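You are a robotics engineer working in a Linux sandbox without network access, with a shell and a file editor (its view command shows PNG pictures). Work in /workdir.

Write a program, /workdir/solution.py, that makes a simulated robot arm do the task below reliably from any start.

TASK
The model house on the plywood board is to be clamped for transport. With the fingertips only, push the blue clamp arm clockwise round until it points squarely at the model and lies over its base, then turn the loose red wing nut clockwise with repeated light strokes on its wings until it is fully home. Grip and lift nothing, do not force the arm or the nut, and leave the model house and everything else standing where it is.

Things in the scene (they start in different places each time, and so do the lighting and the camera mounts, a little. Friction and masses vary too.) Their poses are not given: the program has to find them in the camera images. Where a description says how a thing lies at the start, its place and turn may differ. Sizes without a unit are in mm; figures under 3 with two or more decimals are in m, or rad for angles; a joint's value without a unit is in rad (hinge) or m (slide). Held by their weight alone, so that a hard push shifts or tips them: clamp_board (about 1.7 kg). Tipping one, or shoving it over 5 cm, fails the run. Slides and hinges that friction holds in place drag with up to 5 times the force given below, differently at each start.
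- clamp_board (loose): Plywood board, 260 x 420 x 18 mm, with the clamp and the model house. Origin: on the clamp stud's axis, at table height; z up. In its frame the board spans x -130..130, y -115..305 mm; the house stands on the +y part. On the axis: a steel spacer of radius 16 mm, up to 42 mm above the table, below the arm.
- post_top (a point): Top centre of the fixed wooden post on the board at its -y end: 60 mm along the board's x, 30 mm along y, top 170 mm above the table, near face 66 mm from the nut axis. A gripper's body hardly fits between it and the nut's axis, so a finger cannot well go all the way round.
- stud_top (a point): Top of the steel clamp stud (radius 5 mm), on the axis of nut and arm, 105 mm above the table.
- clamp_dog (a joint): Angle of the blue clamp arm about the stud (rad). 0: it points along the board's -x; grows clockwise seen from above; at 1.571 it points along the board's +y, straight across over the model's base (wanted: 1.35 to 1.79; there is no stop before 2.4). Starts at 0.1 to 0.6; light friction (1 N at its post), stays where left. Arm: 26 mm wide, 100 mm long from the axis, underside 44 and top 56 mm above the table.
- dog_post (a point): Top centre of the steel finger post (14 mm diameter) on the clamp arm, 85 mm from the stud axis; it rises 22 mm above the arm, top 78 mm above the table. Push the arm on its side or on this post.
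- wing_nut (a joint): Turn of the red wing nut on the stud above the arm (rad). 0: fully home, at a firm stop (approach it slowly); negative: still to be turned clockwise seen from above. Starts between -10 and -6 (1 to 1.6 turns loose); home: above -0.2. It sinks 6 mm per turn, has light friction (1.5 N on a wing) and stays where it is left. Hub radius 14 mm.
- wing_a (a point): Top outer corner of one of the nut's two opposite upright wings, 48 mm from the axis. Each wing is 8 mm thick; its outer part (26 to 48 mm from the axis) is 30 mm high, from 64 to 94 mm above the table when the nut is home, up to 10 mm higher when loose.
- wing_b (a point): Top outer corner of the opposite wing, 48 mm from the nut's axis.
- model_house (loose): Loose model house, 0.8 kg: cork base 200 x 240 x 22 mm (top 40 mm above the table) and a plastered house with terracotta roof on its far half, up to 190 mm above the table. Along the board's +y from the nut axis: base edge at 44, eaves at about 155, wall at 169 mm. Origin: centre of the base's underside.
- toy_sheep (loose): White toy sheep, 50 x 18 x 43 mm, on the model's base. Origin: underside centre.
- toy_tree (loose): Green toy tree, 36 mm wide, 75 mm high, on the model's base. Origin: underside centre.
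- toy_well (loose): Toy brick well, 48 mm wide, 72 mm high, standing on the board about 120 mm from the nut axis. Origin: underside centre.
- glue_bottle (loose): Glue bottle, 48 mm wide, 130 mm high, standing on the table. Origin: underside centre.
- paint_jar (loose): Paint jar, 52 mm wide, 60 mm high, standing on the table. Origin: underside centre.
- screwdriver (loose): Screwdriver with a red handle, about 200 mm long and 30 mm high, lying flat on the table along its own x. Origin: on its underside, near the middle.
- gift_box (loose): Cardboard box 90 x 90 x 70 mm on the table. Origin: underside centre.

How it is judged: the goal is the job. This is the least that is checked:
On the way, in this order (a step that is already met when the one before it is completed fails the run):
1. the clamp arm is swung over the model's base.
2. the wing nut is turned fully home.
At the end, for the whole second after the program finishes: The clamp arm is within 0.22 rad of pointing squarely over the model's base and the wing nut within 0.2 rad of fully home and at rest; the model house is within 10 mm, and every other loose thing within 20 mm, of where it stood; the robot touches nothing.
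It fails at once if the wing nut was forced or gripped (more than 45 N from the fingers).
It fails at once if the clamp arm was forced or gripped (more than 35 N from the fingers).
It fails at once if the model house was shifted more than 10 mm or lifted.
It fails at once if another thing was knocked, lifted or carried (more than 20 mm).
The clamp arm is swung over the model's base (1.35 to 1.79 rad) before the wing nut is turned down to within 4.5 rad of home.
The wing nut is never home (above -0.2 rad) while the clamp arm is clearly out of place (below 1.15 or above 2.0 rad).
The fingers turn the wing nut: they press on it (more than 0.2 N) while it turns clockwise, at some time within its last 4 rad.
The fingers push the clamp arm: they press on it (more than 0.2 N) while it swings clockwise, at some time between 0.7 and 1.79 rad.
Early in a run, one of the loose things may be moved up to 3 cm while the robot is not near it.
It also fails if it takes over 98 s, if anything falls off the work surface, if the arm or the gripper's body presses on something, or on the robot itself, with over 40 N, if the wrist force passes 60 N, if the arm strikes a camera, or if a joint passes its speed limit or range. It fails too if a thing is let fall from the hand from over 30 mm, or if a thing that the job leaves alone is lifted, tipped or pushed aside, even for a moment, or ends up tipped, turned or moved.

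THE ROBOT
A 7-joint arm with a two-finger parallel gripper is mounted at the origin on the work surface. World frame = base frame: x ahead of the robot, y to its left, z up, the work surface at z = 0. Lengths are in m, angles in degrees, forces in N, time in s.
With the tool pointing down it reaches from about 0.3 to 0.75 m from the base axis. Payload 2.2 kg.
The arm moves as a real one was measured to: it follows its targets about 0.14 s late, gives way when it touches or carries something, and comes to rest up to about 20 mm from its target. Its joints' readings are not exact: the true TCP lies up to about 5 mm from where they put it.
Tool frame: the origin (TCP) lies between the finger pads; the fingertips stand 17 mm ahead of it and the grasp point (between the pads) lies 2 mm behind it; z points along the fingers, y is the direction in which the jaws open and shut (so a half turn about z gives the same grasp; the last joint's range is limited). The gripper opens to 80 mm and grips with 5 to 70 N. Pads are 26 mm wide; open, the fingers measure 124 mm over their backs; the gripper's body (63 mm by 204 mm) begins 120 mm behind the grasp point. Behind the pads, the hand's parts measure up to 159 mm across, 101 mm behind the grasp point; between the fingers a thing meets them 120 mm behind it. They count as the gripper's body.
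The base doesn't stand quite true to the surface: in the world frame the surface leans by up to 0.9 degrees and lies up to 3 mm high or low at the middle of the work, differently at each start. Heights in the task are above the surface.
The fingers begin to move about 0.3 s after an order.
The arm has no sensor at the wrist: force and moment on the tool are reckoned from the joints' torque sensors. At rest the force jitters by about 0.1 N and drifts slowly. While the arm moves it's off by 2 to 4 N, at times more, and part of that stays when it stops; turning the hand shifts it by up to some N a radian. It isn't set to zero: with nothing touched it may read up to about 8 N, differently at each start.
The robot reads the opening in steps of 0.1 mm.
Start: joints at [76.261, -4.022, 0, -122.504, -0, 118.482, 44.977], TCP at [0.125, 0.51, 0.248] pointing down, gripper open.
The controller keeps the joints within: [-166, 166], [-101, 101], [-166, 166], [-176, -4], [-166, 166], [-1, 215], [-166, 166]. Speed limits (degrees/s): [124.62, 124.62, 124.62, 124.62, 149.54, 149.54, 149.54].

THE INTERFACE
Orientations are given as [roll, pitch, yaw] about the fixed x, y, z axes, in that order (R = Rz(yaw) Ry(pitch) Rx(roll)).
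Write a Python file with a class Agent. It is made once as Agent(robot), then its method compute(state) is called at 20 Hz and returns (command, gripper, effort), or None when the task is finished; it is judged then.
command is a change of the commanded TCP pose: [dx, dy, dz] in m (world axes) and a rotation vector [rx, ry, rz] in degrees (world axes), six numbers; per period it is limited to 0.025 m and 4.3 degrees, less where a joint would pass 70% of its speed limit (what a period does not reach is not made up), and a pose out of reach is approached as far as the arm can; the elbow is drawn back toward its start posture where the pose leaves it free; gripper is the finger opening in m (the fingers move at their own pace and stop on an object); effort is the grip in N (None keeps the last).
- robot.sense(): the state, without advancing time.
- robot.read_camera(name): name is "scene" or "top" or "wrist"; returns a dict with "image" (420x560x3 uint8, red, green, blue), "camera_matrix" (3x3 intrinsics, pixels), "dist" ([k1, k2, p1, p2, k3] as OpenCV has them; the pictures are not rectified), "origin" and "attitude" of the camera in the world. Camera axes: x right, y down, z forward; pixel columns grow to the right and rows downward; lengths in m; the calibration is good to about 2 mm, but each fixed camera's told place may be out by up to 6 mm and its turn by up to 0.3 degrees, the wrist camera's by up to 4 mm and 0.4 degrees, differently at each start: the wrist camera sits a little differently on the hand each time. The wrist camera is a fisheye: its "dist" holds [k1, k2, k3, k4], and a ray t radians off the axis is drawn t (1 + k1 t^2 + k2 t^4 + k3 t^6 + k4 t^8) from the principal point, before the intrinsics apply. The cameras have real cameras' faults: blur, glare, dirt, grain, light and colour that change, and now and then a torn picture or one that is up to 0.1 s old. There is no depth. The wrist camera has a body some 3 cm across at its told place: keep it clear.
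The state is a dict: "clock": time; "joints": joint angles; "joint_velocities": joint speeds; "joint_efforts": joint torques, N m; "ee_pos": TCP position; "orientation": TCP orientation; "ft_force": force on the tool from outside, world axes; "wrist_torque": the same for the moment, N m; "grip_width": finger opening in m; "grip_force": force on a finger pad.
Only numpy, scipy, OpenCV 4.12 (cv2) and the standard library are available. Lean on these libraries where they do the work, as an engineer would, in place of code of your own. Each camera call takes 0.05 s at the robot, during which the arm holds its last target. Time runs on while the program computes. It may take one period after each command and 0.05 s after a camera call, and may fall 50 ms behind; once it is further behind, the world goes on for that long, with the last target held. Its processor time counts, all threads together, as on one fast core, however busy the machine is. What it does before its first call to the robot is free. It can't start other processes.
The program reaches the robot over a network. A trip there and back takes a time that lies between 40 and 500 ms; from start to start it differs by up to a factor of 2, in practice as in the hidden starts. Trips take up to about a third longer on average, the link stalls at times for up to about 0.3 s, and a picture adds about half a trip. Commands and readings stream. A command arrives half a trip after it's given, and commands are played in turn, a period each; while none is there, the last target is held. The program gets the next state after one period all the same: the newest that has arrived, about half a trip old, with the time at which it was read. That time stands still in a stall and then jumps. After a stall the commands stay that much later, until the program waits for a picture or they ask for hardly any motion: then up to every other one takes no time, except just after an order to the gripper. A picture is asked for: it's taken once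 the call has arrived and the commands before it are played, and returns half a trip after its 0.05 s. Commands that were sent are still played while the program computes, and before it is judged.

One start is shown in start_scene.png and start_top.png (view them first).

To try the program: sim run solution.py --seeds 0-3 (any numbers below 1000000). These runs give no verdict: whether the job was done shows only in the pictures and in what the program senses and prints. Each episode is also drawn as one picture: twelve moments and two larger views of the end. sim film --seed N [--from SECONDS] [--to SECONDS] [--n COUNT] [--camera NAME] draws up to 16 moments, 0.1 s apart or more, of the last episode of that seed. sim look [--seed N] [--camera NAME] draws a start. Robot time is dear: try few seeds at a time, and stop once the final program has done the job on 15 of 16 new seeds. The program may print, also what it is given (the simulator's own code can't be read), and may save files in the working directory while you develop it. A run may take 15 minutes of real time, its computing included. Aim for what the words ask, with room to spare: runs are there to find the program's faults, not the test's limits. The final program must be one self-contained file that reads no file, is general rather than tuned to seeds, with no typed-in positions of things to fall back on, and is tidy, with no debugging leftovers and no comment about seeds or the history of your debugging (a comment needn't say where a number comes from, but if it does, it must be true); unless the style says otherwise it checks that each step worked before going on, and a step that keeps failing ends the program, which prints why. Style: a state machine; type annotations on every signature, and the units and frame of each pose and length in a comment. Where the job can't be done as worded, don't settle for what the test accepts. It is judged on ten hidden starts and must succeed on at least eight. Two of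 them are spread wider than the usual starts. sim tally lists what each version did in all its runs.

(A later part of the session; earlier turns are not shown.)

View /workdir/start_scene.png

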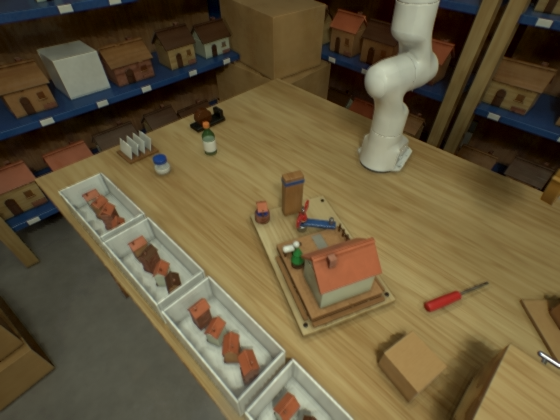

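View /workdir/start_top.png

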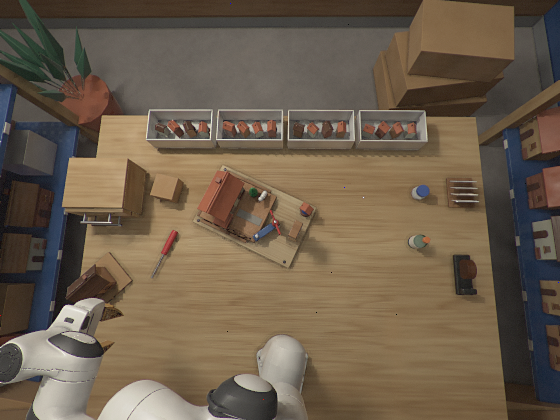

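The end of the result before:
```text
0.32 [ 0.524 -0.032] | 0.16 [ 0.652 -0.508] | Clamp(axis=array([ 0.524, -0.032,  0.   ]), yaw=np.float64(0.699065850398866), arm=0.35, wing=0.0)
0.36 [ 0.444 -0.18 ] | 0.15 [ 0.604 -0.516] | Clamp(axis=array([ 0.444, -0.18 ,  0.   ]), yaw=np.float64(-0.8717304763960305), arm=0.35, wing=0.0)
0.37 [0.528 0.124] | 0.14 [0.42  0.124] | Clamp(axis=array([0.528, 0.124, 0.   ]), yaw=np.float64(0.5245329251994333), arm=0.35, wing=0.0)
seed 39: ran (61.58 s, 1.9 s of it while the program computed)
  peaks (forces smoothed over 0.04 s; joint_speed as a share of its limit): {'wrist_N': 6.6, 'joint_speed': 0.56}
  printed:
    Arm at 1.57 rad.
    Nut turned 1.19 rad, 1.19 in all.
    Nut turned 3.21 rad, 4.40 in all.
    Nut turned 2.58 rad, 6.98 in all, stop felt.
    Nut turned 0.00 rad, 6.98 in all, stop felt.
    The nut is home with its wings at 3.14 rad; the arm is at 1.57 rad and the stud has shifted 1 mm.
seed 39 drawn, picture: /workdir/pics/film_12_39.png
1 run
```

```bash
cd /workdir; md5sum solution.py; sim run solution.py --seeds 1000-1003; sim run solution.py --seeds 1004-1007
```

```text
c4f74f79f3ed83569fb3232735eca850  solution.py
seed 1000: ran (79.56 s, 1.98 s of it while the program computed)
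  peaks (forces smoothed over 0.04 s; joint_speed as a share of its limit): {'wrist_N': 8.81, 'joint_speed': 0.56}
  printed:
    Arm at 1.57 rad.
    Nut turned 1.08 rad, 1.08 in all.
    Nut turned 3.07 rad, 4.15 in all.
    Nut turned 3.14 rad, 7.30 in all.
    Nut turned 2.65 rad, 9.95 in all, stop felt.
    Nut turned 0.00 rad, 9.95 in all, stop felt.
    The nut is home with its wings at 3.13 rad; the arm is at 1.57 rad and the stud has shifted 2 mm.
seed 1001: ran (63.52 s, 1.75 s of it while the program computed)
  peaks (forces smoothed over 0.04 s; joint_speed as a share of its limit): {'wrist_N': 7.5, 'joint_speed': 0.56}
  printed:
    Arm at 1.49 rad.
    Nut turned 1.54 rad, 1.54 in all.
    Nut turned 3.21 rad, 4.75 in all.
    Nut turned 2.62 rad, 7.37 in all, stop felt.
    Nut turned 0.00 rad, 7.37 in all, stop felt.
    The nut is home with its wings at 3.17 rad; the arm is at 1.49 rad and the stud has shifted 1 mm.
seed 1002: ran (65.88 s, 1.92 s of it while the program computed)
  peaks (forces smoothed over 0.04 s; joint_speed as a share of its limit): {'wrist_N': 7.91, 'joint_speed': 0.55}
  printed:
    Arm at 1.53 rad.
    Nut turned 2.62 rad, 2.62 in all.
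    Nut turned 3.07 rad, 5.69 in all.
    Nut turned 2.65 rad, 8.34 in all, stop felt.
    Nut turned 0.00 rad, 8.34 in all, stop felt.
    The nut is home with its wings at 3.16 rad; the arm is at 1.53 rad and the stud has shifted 1 mm.
seed 1003: ran (63.2 s, 1.81 s of it while the program computed)
  peaks (forces smoothed over 0.04 s; joint_speed as a share of its limit): {'wrist_N': 8.53, 'joint_speed': 0.55}
  printed:
    Arm at 1.52 rad.
    Nut turned 1.47 rad, 1.47 in all.
    Nut turned 3.28 rad, 4.75 in all.
    Nut turned 2.44 rad, 7.19 in all, stop felt.
    Nut turned 0.00 rad, 7.19 in all, stop felt.
    The nut is home with its wings at 3.14 rad; the arm is at 1.50 rad and the stud has shifted 2 mm.
seed 1000 drawn, picture: /workdir/pics/film_16_1000.png
seed 1001 drawn, picture: /workdir/pics/film_16_1001.png
seed 1002 drawn, picture: /workdir/pics/film_16_1002.png
seed 1003 drawn, picture: /workdir/pics/film_16_1003.png
4 run
seed 1004: ran (61.62 s, 1.82 s of it while the program computed)
  peaks (forces smoothed over 0.04 s; joint_speed as a share of its limit): {'wrist_N': 8.27, 'joint_speed': 0.56}
  printed:
    Arm at 1.55 rad.
    Nut turned 1.19 rad, 1.19 in all.
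    Nut turned 3.14 rad, 4.33 in all.
    Nut turned 2.69 rad, 7.02 in all, stop felt.
    Nut turned 0.00 rad, 7.02 in all, stop felt.
    The nut is home with its wings at 3.14 rad; the arm is at 1.55 rad and the stud has shifted 1 mm.
seed 1005: ran (63.23 s, 1.82 s of it while the program computed)
  peaks (forces smoothed over 0.04 s; joint_speed as a share of its limit): {'wrist_N': 9.31, 'joint_speed': 0.56}
  printed:
    Arm at 1.57 rad.
    Nut turned 1.36 rad, 1.36 in all.
    Nut turned 3.07 rad, 4.43 in all.
    Nut turned 2.65 rad, 7.09 in all, stop felt.
    Nut turned 0.00 rad, 7.09 in all, stop felt.
    The nut is home with its wings at 3.16 rad; the arm is at 1.55 rad and the stud has shifted 1 mm.
seed 1006: ran (69.7 s, 1.9 s of it while the program computed)
  peaks (forces smoothed over 0.04 s; joint_speed as a share of its limit): {'wrist_N': 7.81, 'joint_speed': 0.56}
  printed:
    Arm at 1.57 rad.
    Nut turned 3.53 rad, 3.53 in all.
    Nut turned 3.04 rad, 6.56 in all.
    Nut turned 2.58 rad, 9.15 in all, stop felt.
    Nut turned 0.00 rad, 9.15 in all, stop felt.
    The nut is home with its wings at 3.11 rad; the arm is at 1.57 rad and the stud has shifted 2 mm.
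seed 1007: ran (61.78 s, 1.86 s of it while the program computed)
  peaks (forces smoothed over 0.04 s; joint_speed as a share of its limit): {'wrist_N': 7.45, 'joint_speed': 0.56}
  printed:
    Arm at 1.60 rad.
    Nut turned 1.22 rad, 1.22 in all.
    Nut turned 3.14 rad, 4.36 in all.
    Nut turned 2.62 rad, 6.98 in all, stop felt.
    Nut turned 0.00 rad, 6.98 in all, stop felt.
    The nut is home with its wings at 3.13 rad; the arm is at 1.60 rad and the stud has shifted 1 mm.
seed 1004 drawn, picture: /workdir/pics/film_20_1004.png
seed 1005 drawn, picture: /workdir/pics/film_20_1005.png
seed 1006 drawn, picture: /workdir/pics/film_20_1006.png
seed 1007 drawn, picture: /workdir/pics/film_20_1007.png
4 run
```

View /workdir/pics/film_16_1000.png

```bash
cd /workdir; sim run solution.py --seeds 1008-1011; sim run solution.py --seeds 1012-1015
```

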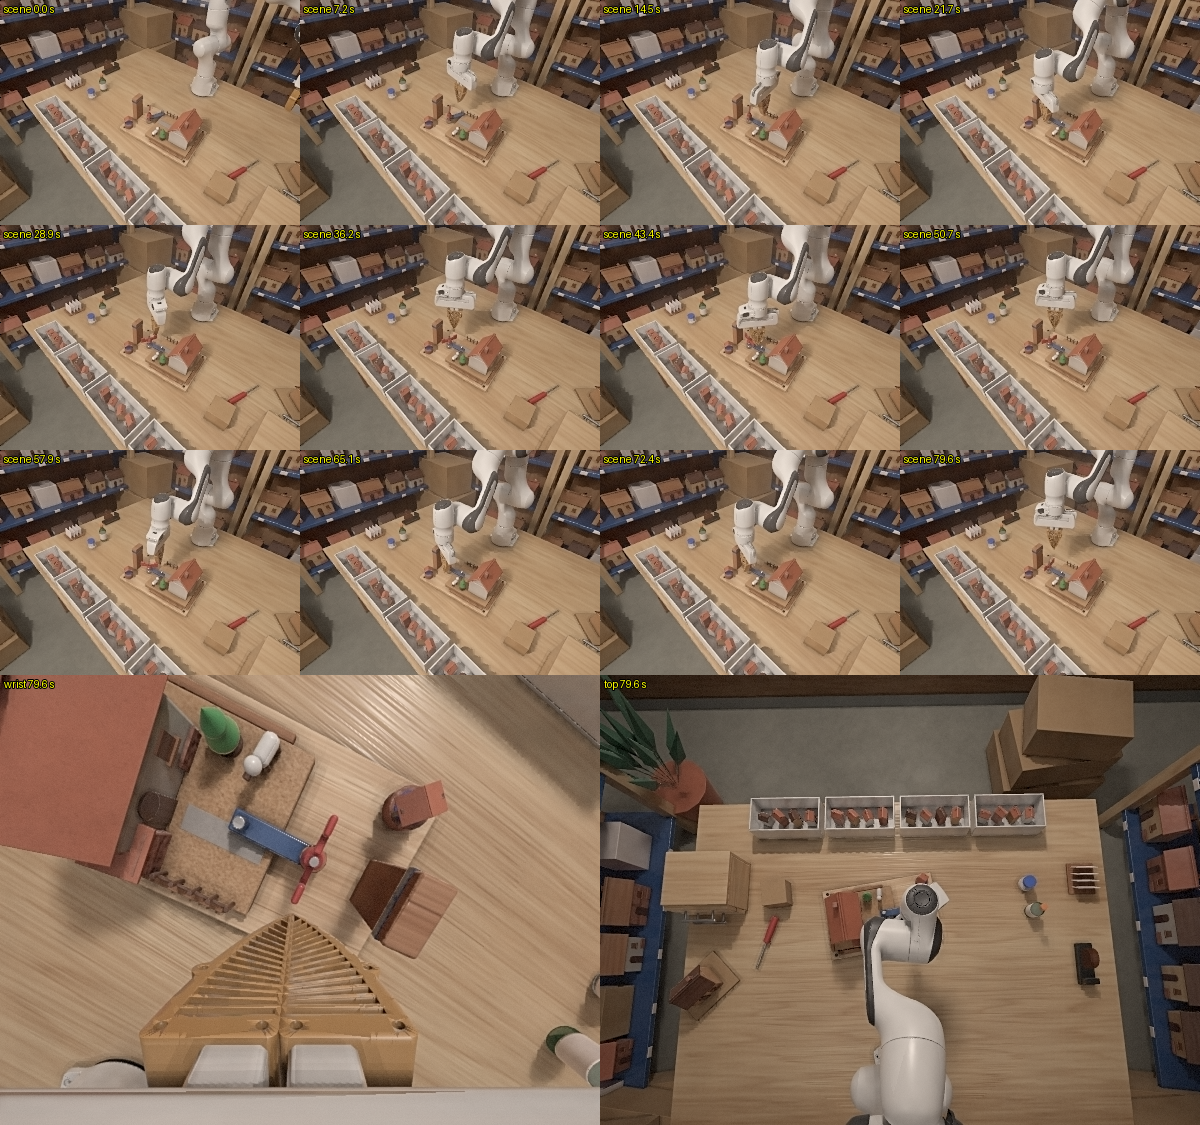

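```text
seed 1008: ran (68.19 s, 1.85 s of it while the program computed)
  peaks (forces smoothed over 0.04 s; joint_speed as a share of its limit): {'wrist_N': 8.74, 'joint_speed': 0.57}
  printed:
    Arm at 1.53 rad.
    Nut turned 3.14 rad, 3.14 in all.
    Nut turned 3.07 rad, 6.21 in all.
    Nut turned 2.55 rad, 8.76 in all, stop felt.
    Nut turned 0.00 rad, 8.76 in all, stop felt.
    The nut is home with its wings at 3.13 rad; the arm is at 1.53 rad and the stud has shifted 1 mm.
seed 1009: ran (63.32 s, 1.9 s of it while the program computed)
  peaks (forces smoothed over 0.04 s; joint_speed as a share of its limit): {'wrist_N': 6.25, 'joint_speed': 0.55}
  printed:
    Arm at 1.53 rad.
    Nut turned 2.06 rad, 2.06 in all.
    Nut turned 3.04 rad, 5.10 in all.
    Nut turned 2.72 rad, 7.82 in all, stop felt.
    Nut turned 0.00 rad, 7.82 in all, stop felt.
    The nut is home with its wings at 3.13 rad; the arm is at 1.53 rad and the stud has shifted 1 mm.
seed 1010: ran (68.23 s, 1.8 s of it while the program computed)
  peaks (forces smoothed over 0.04 s; joint_speed as a share of its limit): {'wrist_N': 7.79, 'joint_speed': 0.57}
  printed:
    Arm at 1.53 rad.
    Nut turned 3.39 rad, 3.39 in all.
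    Nut turned 3.21 rad, 6.60 in all.
    Nut turned 2.41 rad, 9.01 in all, stop felt.
    Nut turned 0.00 rad, 9.01 in all, stop felt.
    The nut is home with its wings at 3.13 rad; the arm is at 1.53 rad and the stud has shifted 2 mm.
seed 1011: ran (65.05 s, 1.76 s of it while the program computed)
  peaks (forces smoothed over 0.04 s; joint_speed as a share of its limit): {'wrist_N': 7.93, 'joint_speed': 0.57}
  printed:
    Arm at 1.54 rad.
    Nut turned 2.62 rad, 2.62 in all.
    Nut turned 2.93 rad, 5.55 in all.
    Nut turned 2.65 rad, 8.20 in all, stop felt.
    Nut turned 0.00 rad, 8.20 in all, stop felt.
    The nut is home with its wings at 3.14 rad; the arm is at 1.55 rad and the stud has shifted 2 mm.
seed 1008 drawn, picture: /workdir/pics/film_24_1008.png
seed 1009 drawn, picture: /workdir/pics/film_24_1009.png
seed 1010 drawn, picture: /workdir/pics/film_24_1010.png
seed 1011 drawn, picture: /workdir/pics/film_24_1011.png
4 run
seed 1012: ran (64.59 s, 1.83 s of it while the program computed)
  peaks (forces smoothed over 0.04 s; joint_speed as a share of its limit): {'wrist_N': 8.14, 'joint_speed': 0.57}
  printed:
    Arm at 1.57 rad.
    Nut turned 1.75 rad, 1.75 in all.
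    Nut turned 3.18 rad, 4.92 in all.
    Nut turned 2.58 rad, 7.50 in all, stop felt.
    Nut turned 0.00 rad, 7.50 in all, stop felt.
    The nut is home with its wings at 3.14 rad; the arm is at 1.57 rad and the stud has shifted 0 mm.
seed 1013: ran (78.48 s, 1.97 s of it while the program computed)
  peaks (forces smoothed over 0.04 s; joint_speed as a share of its limit): {'wrist_N': 7.39, 'joint_speed': 0.56}
  printed:
    Arm at 1.53 rad.
    Nut turned 0.28 rad, 0.28 in all.
    Nut turned 3.14 rad, 3.42 in all.
    Nut turned 3.18 rad, 6.60 in all.
    Nut turned 2.65 rad, 9.25 in all, stop felt.
    Nut turned 0.00 rad, 9.25 in all, stop felt.
    The nut is home with its wings at 3.14 rad; the arm is at 1.53 rad and the stud has shifted 3 mm.
seed 1014: ran (60.24 s, 1.87 s of it while the program computed)
  peaks (forces smoothed over 0.04 s; joint_speed as a share of its limit): {'wrist_N': 7.11, 'joint_speed': 0.56}
  printed:
    Arm at 1.52 rad.
    Nut turned 1.54 rad, 1.54 in all.
    Nut turned 3.18 rad, 4.71 in all.
    Nut turned 2.58 rad, 7.30 in all, stop felt.
    Nut turned 0.00 rad, 7.30 in all, stop felt.
    The nut is home with its wings at 3.15 rad; the arm is at 1.52 rad and the stud has shifted 1 mm.
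seed 1015: ran (61.65 s, 1.81 s of it while the program computed)
  peaks (forces smoothed over 0.04 s; joint_speed as a share of its limit): {'wrist_N': 8.39, 'joint_speed': 0.56}
  printed:
    Arm at 1.56 rad.
    Nut turned 1.61 rad, 1.61 in all.
    Nut turned 3.11 rad, 4.71 in all.
    Nut turned 2.62 rad, 7.33 in all, stop felt.
    Nut turned -0.03 rad, 7.30 in all, stop felt.
    The nut is home with its wings at 3.12 rad; the arm is at 1.56 rad and the stud has shifted 1 mm.
seed 1012 drawn, picture: /workdir/pics/film_28_1012.png
seed 1013 drawn, picture: /workdir/pics/film_28_1013.png
seed 1014 drawn, picture: /workdir/pics/film_28_1014.png
seed 1015 drawn, picture: /workdir/pics/film_28_1015.png
4 run
```

```bash
cd /workdir; python3 - <<'E'
import cv2,glob,numpy as np
T=[];W=[]
for s in range(1000,1016):
    im=cv2.imread(glob.glob(f'pics/film_*_{s}.png')[0]);a=im[0:225,0:300];b=im[450:675,900:1200]
    g=lambda x:cv2.cvtColor(x,cv2.COLOR_BGR2GRAY)
    o=np.dstack([g(b),g(b),g(a)])[60:215,60:280];o=cv2.resize(o,None,fx=2,fy=2,interpolation=cv2.INTER_CUBIC);cv2.putText(o,str(s),(4,300),0,.6,(0,255,255),2);T.append(o)
    W.append(im[675:985,60:500])
cv2.imwrite('m.png',np.vstack([np.hstack(T[i:i+4]) for i in range(0,16,4)]));cv2.imwrite('m2.png',np.vstack([np.hstack(W[i:i+4]) for i in range(0,16,4)]))
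E
sim tally; md5sum solution.py; grep -nE "seed|open\(|pickle|TODO|debug" solution.py; python3 - <<'E'
import ast
t=ast.parse(open('/workdir/solution.py').read())
print([f.name for f in ast.walk(t) if isinstance(f,ast.FunctionDef) and (f.returns is None or any(a.annotation is None and a.arg!='self' for a in f.args.args))])
E
```

View /workdir/m.png

View /workdir/m2.png

```text
version 1, dev/dump.py: 3 runs, on seeds 0-2; peak wrist force 0 N, highest fall 0 mm, largest shift of a thing to be left alone 0 mm
version 2, dev/explore.py: 2 runs, on seeds 1-2; peak wrist force 1 N, highest fall 0 mm, largest shift of a thing to be left alone 0 mm
version 3, dev/logged.py: 1 runs, on seeds 1; peak wrist force 10 N, highest fall 0 mm, largest shift of a thing to be left alone 38 mm
version 4, dev/logged.py: 1 runs, on seeds 1; peak wrist force 9 N, highest fall 0 mm, largest shift of a thing to be left alone 0 mm
version 5, dev/logged.py: 4 runs, on seeds 2-5; peak wrist force 9 N, highest fall 0 mm, largest shift of a thing to be left alone 0 mm
version 6, solution.py as it stands: 17 runs, on seeds 39,1000-1015; peak wrist force 9 N, highest fall 0 mm, largest shift of a thing to be left alone 0 mm
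c4f74f79f3ed83569fb3232735eca850  solution.py
[]
```

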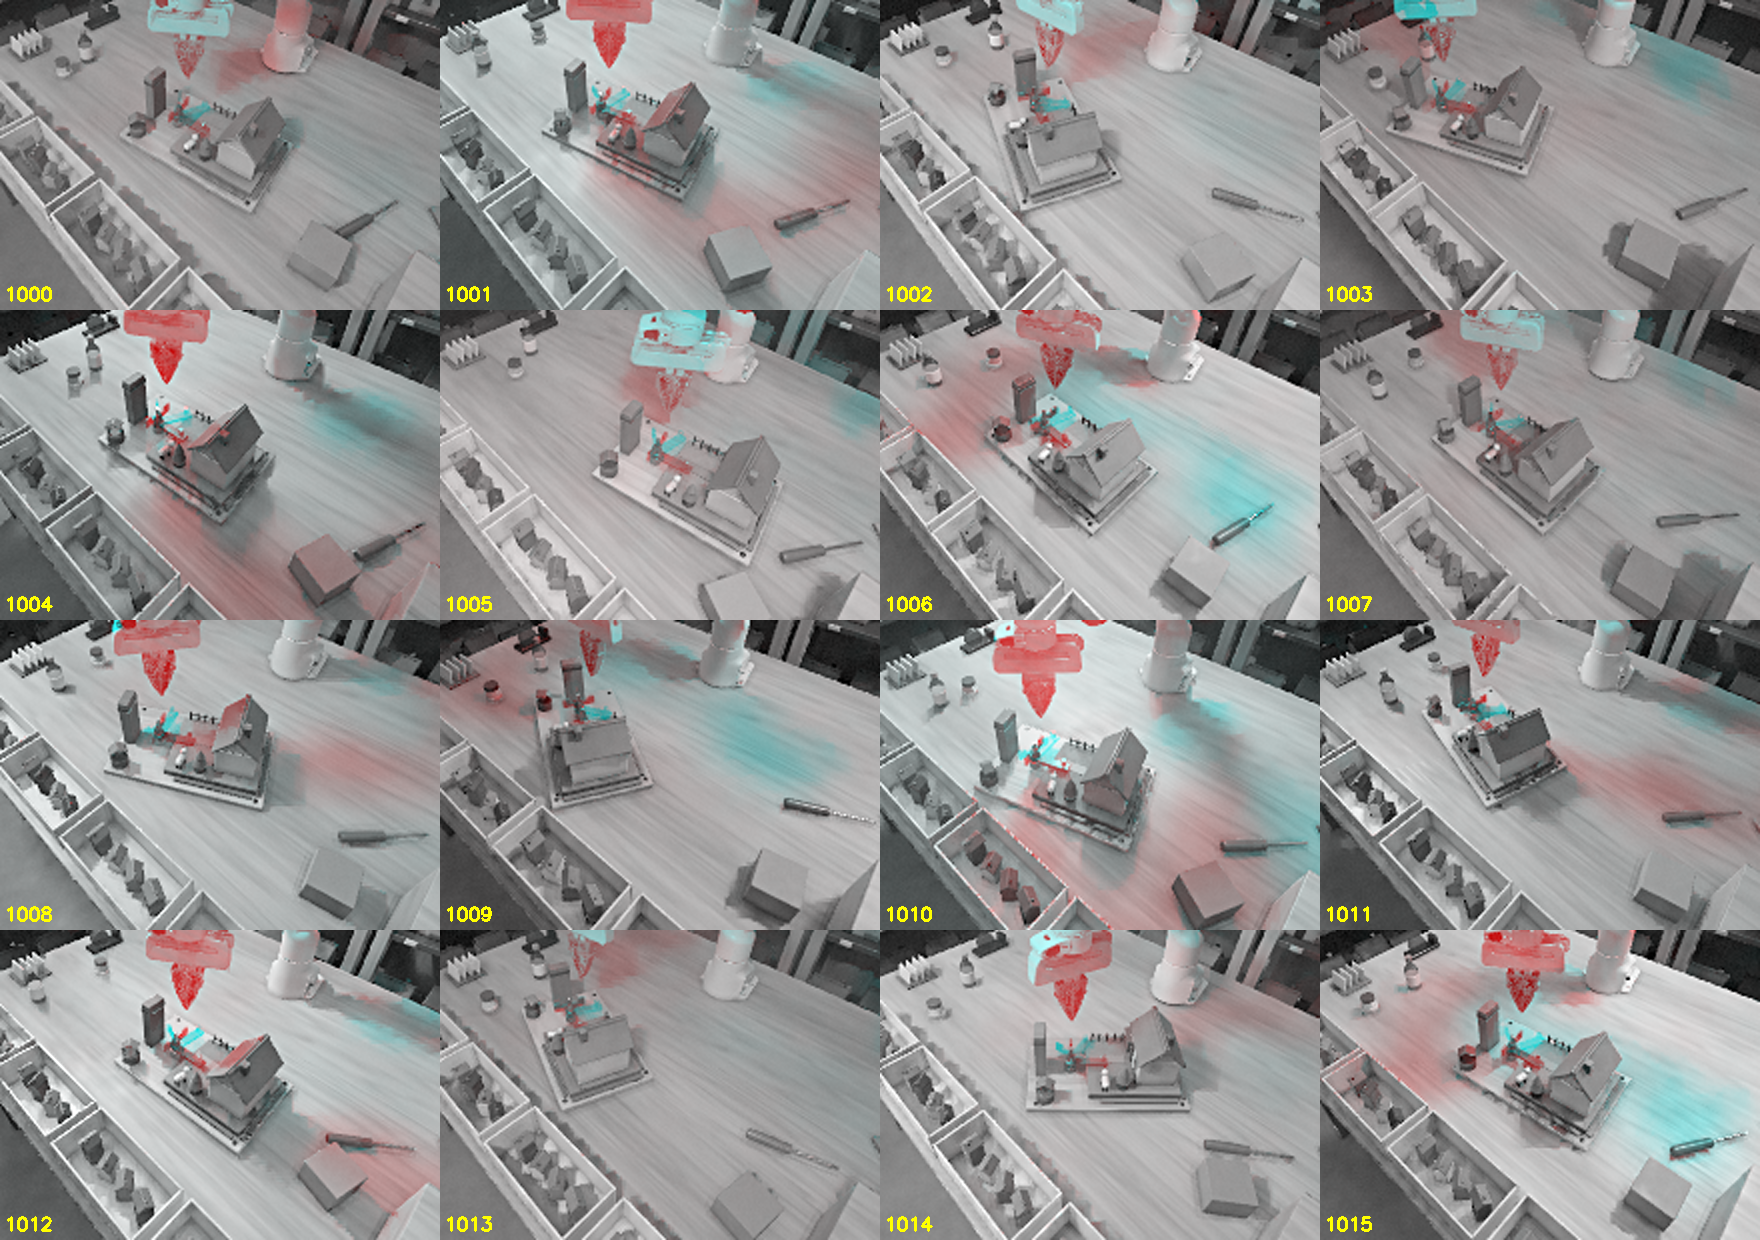

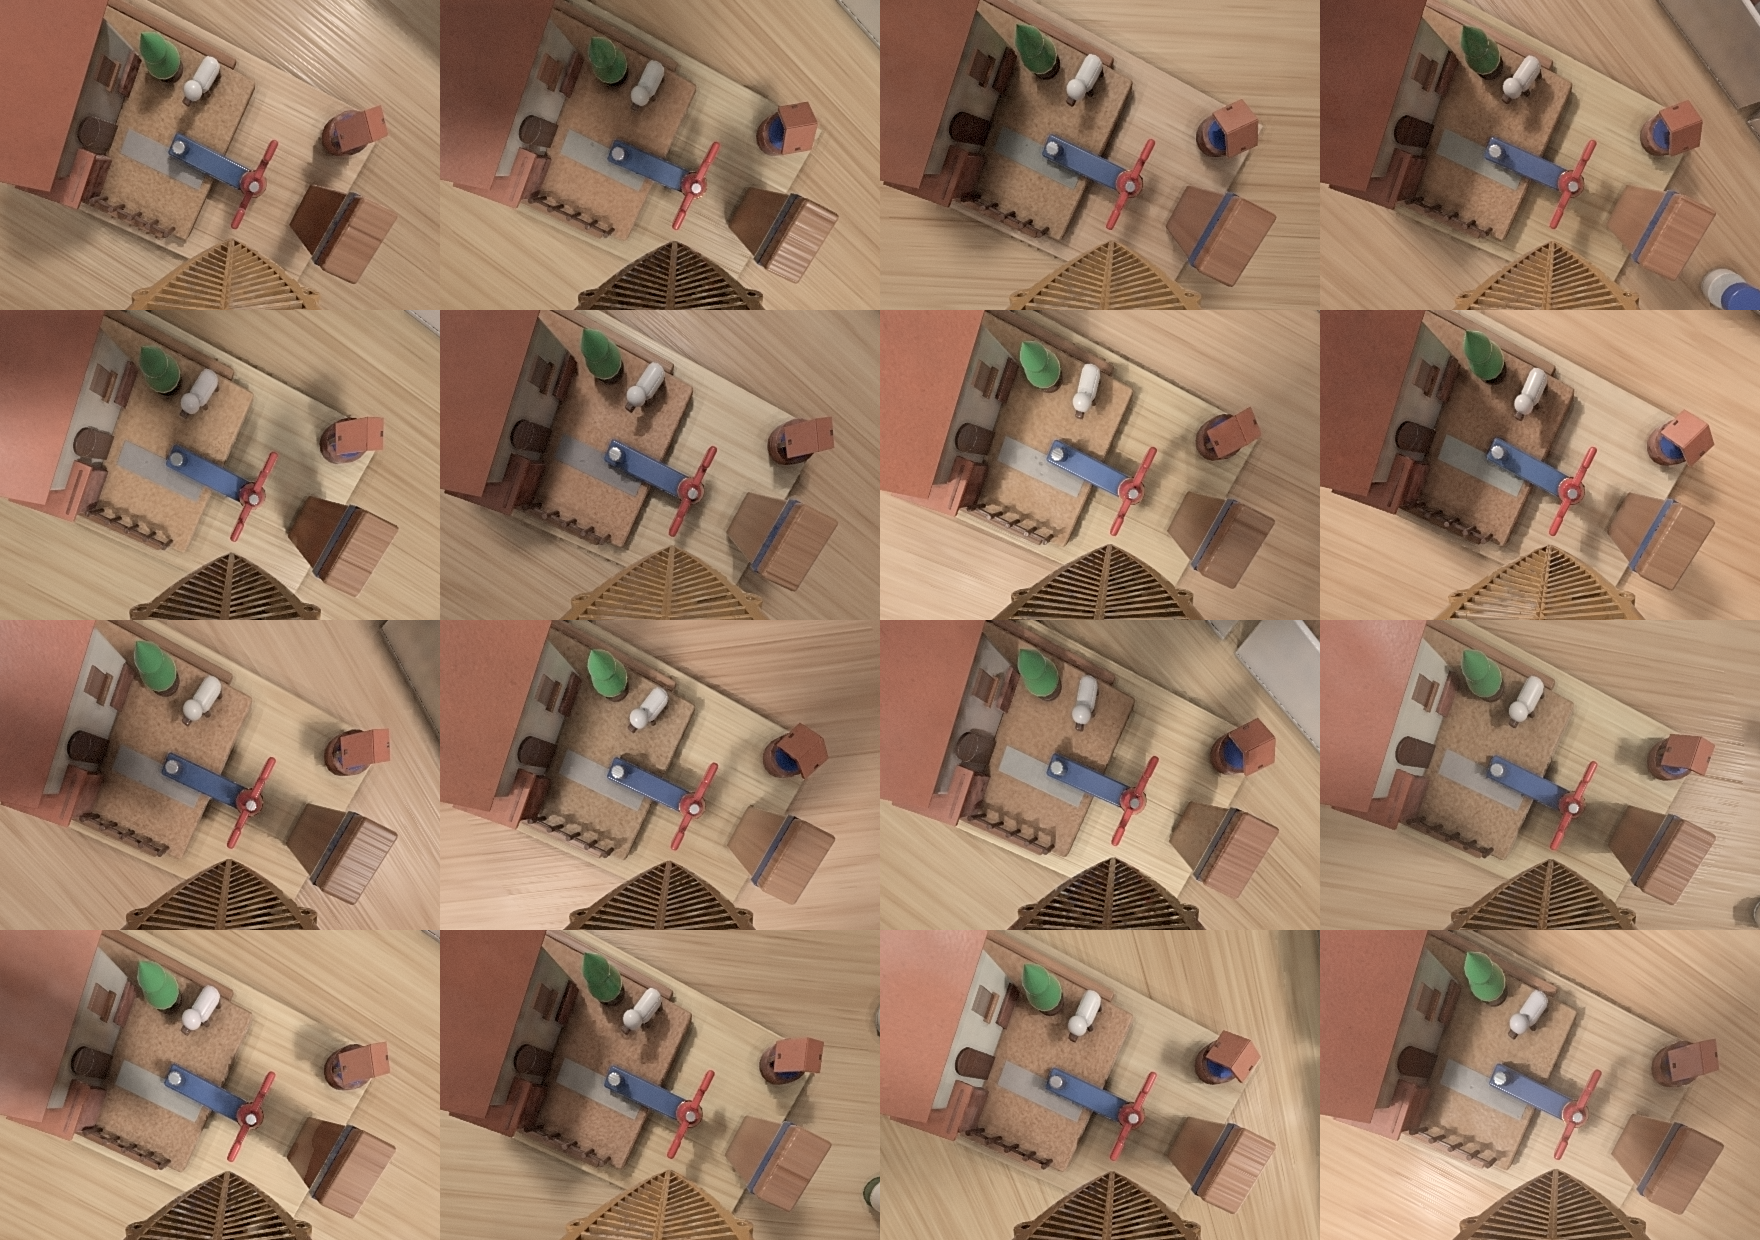

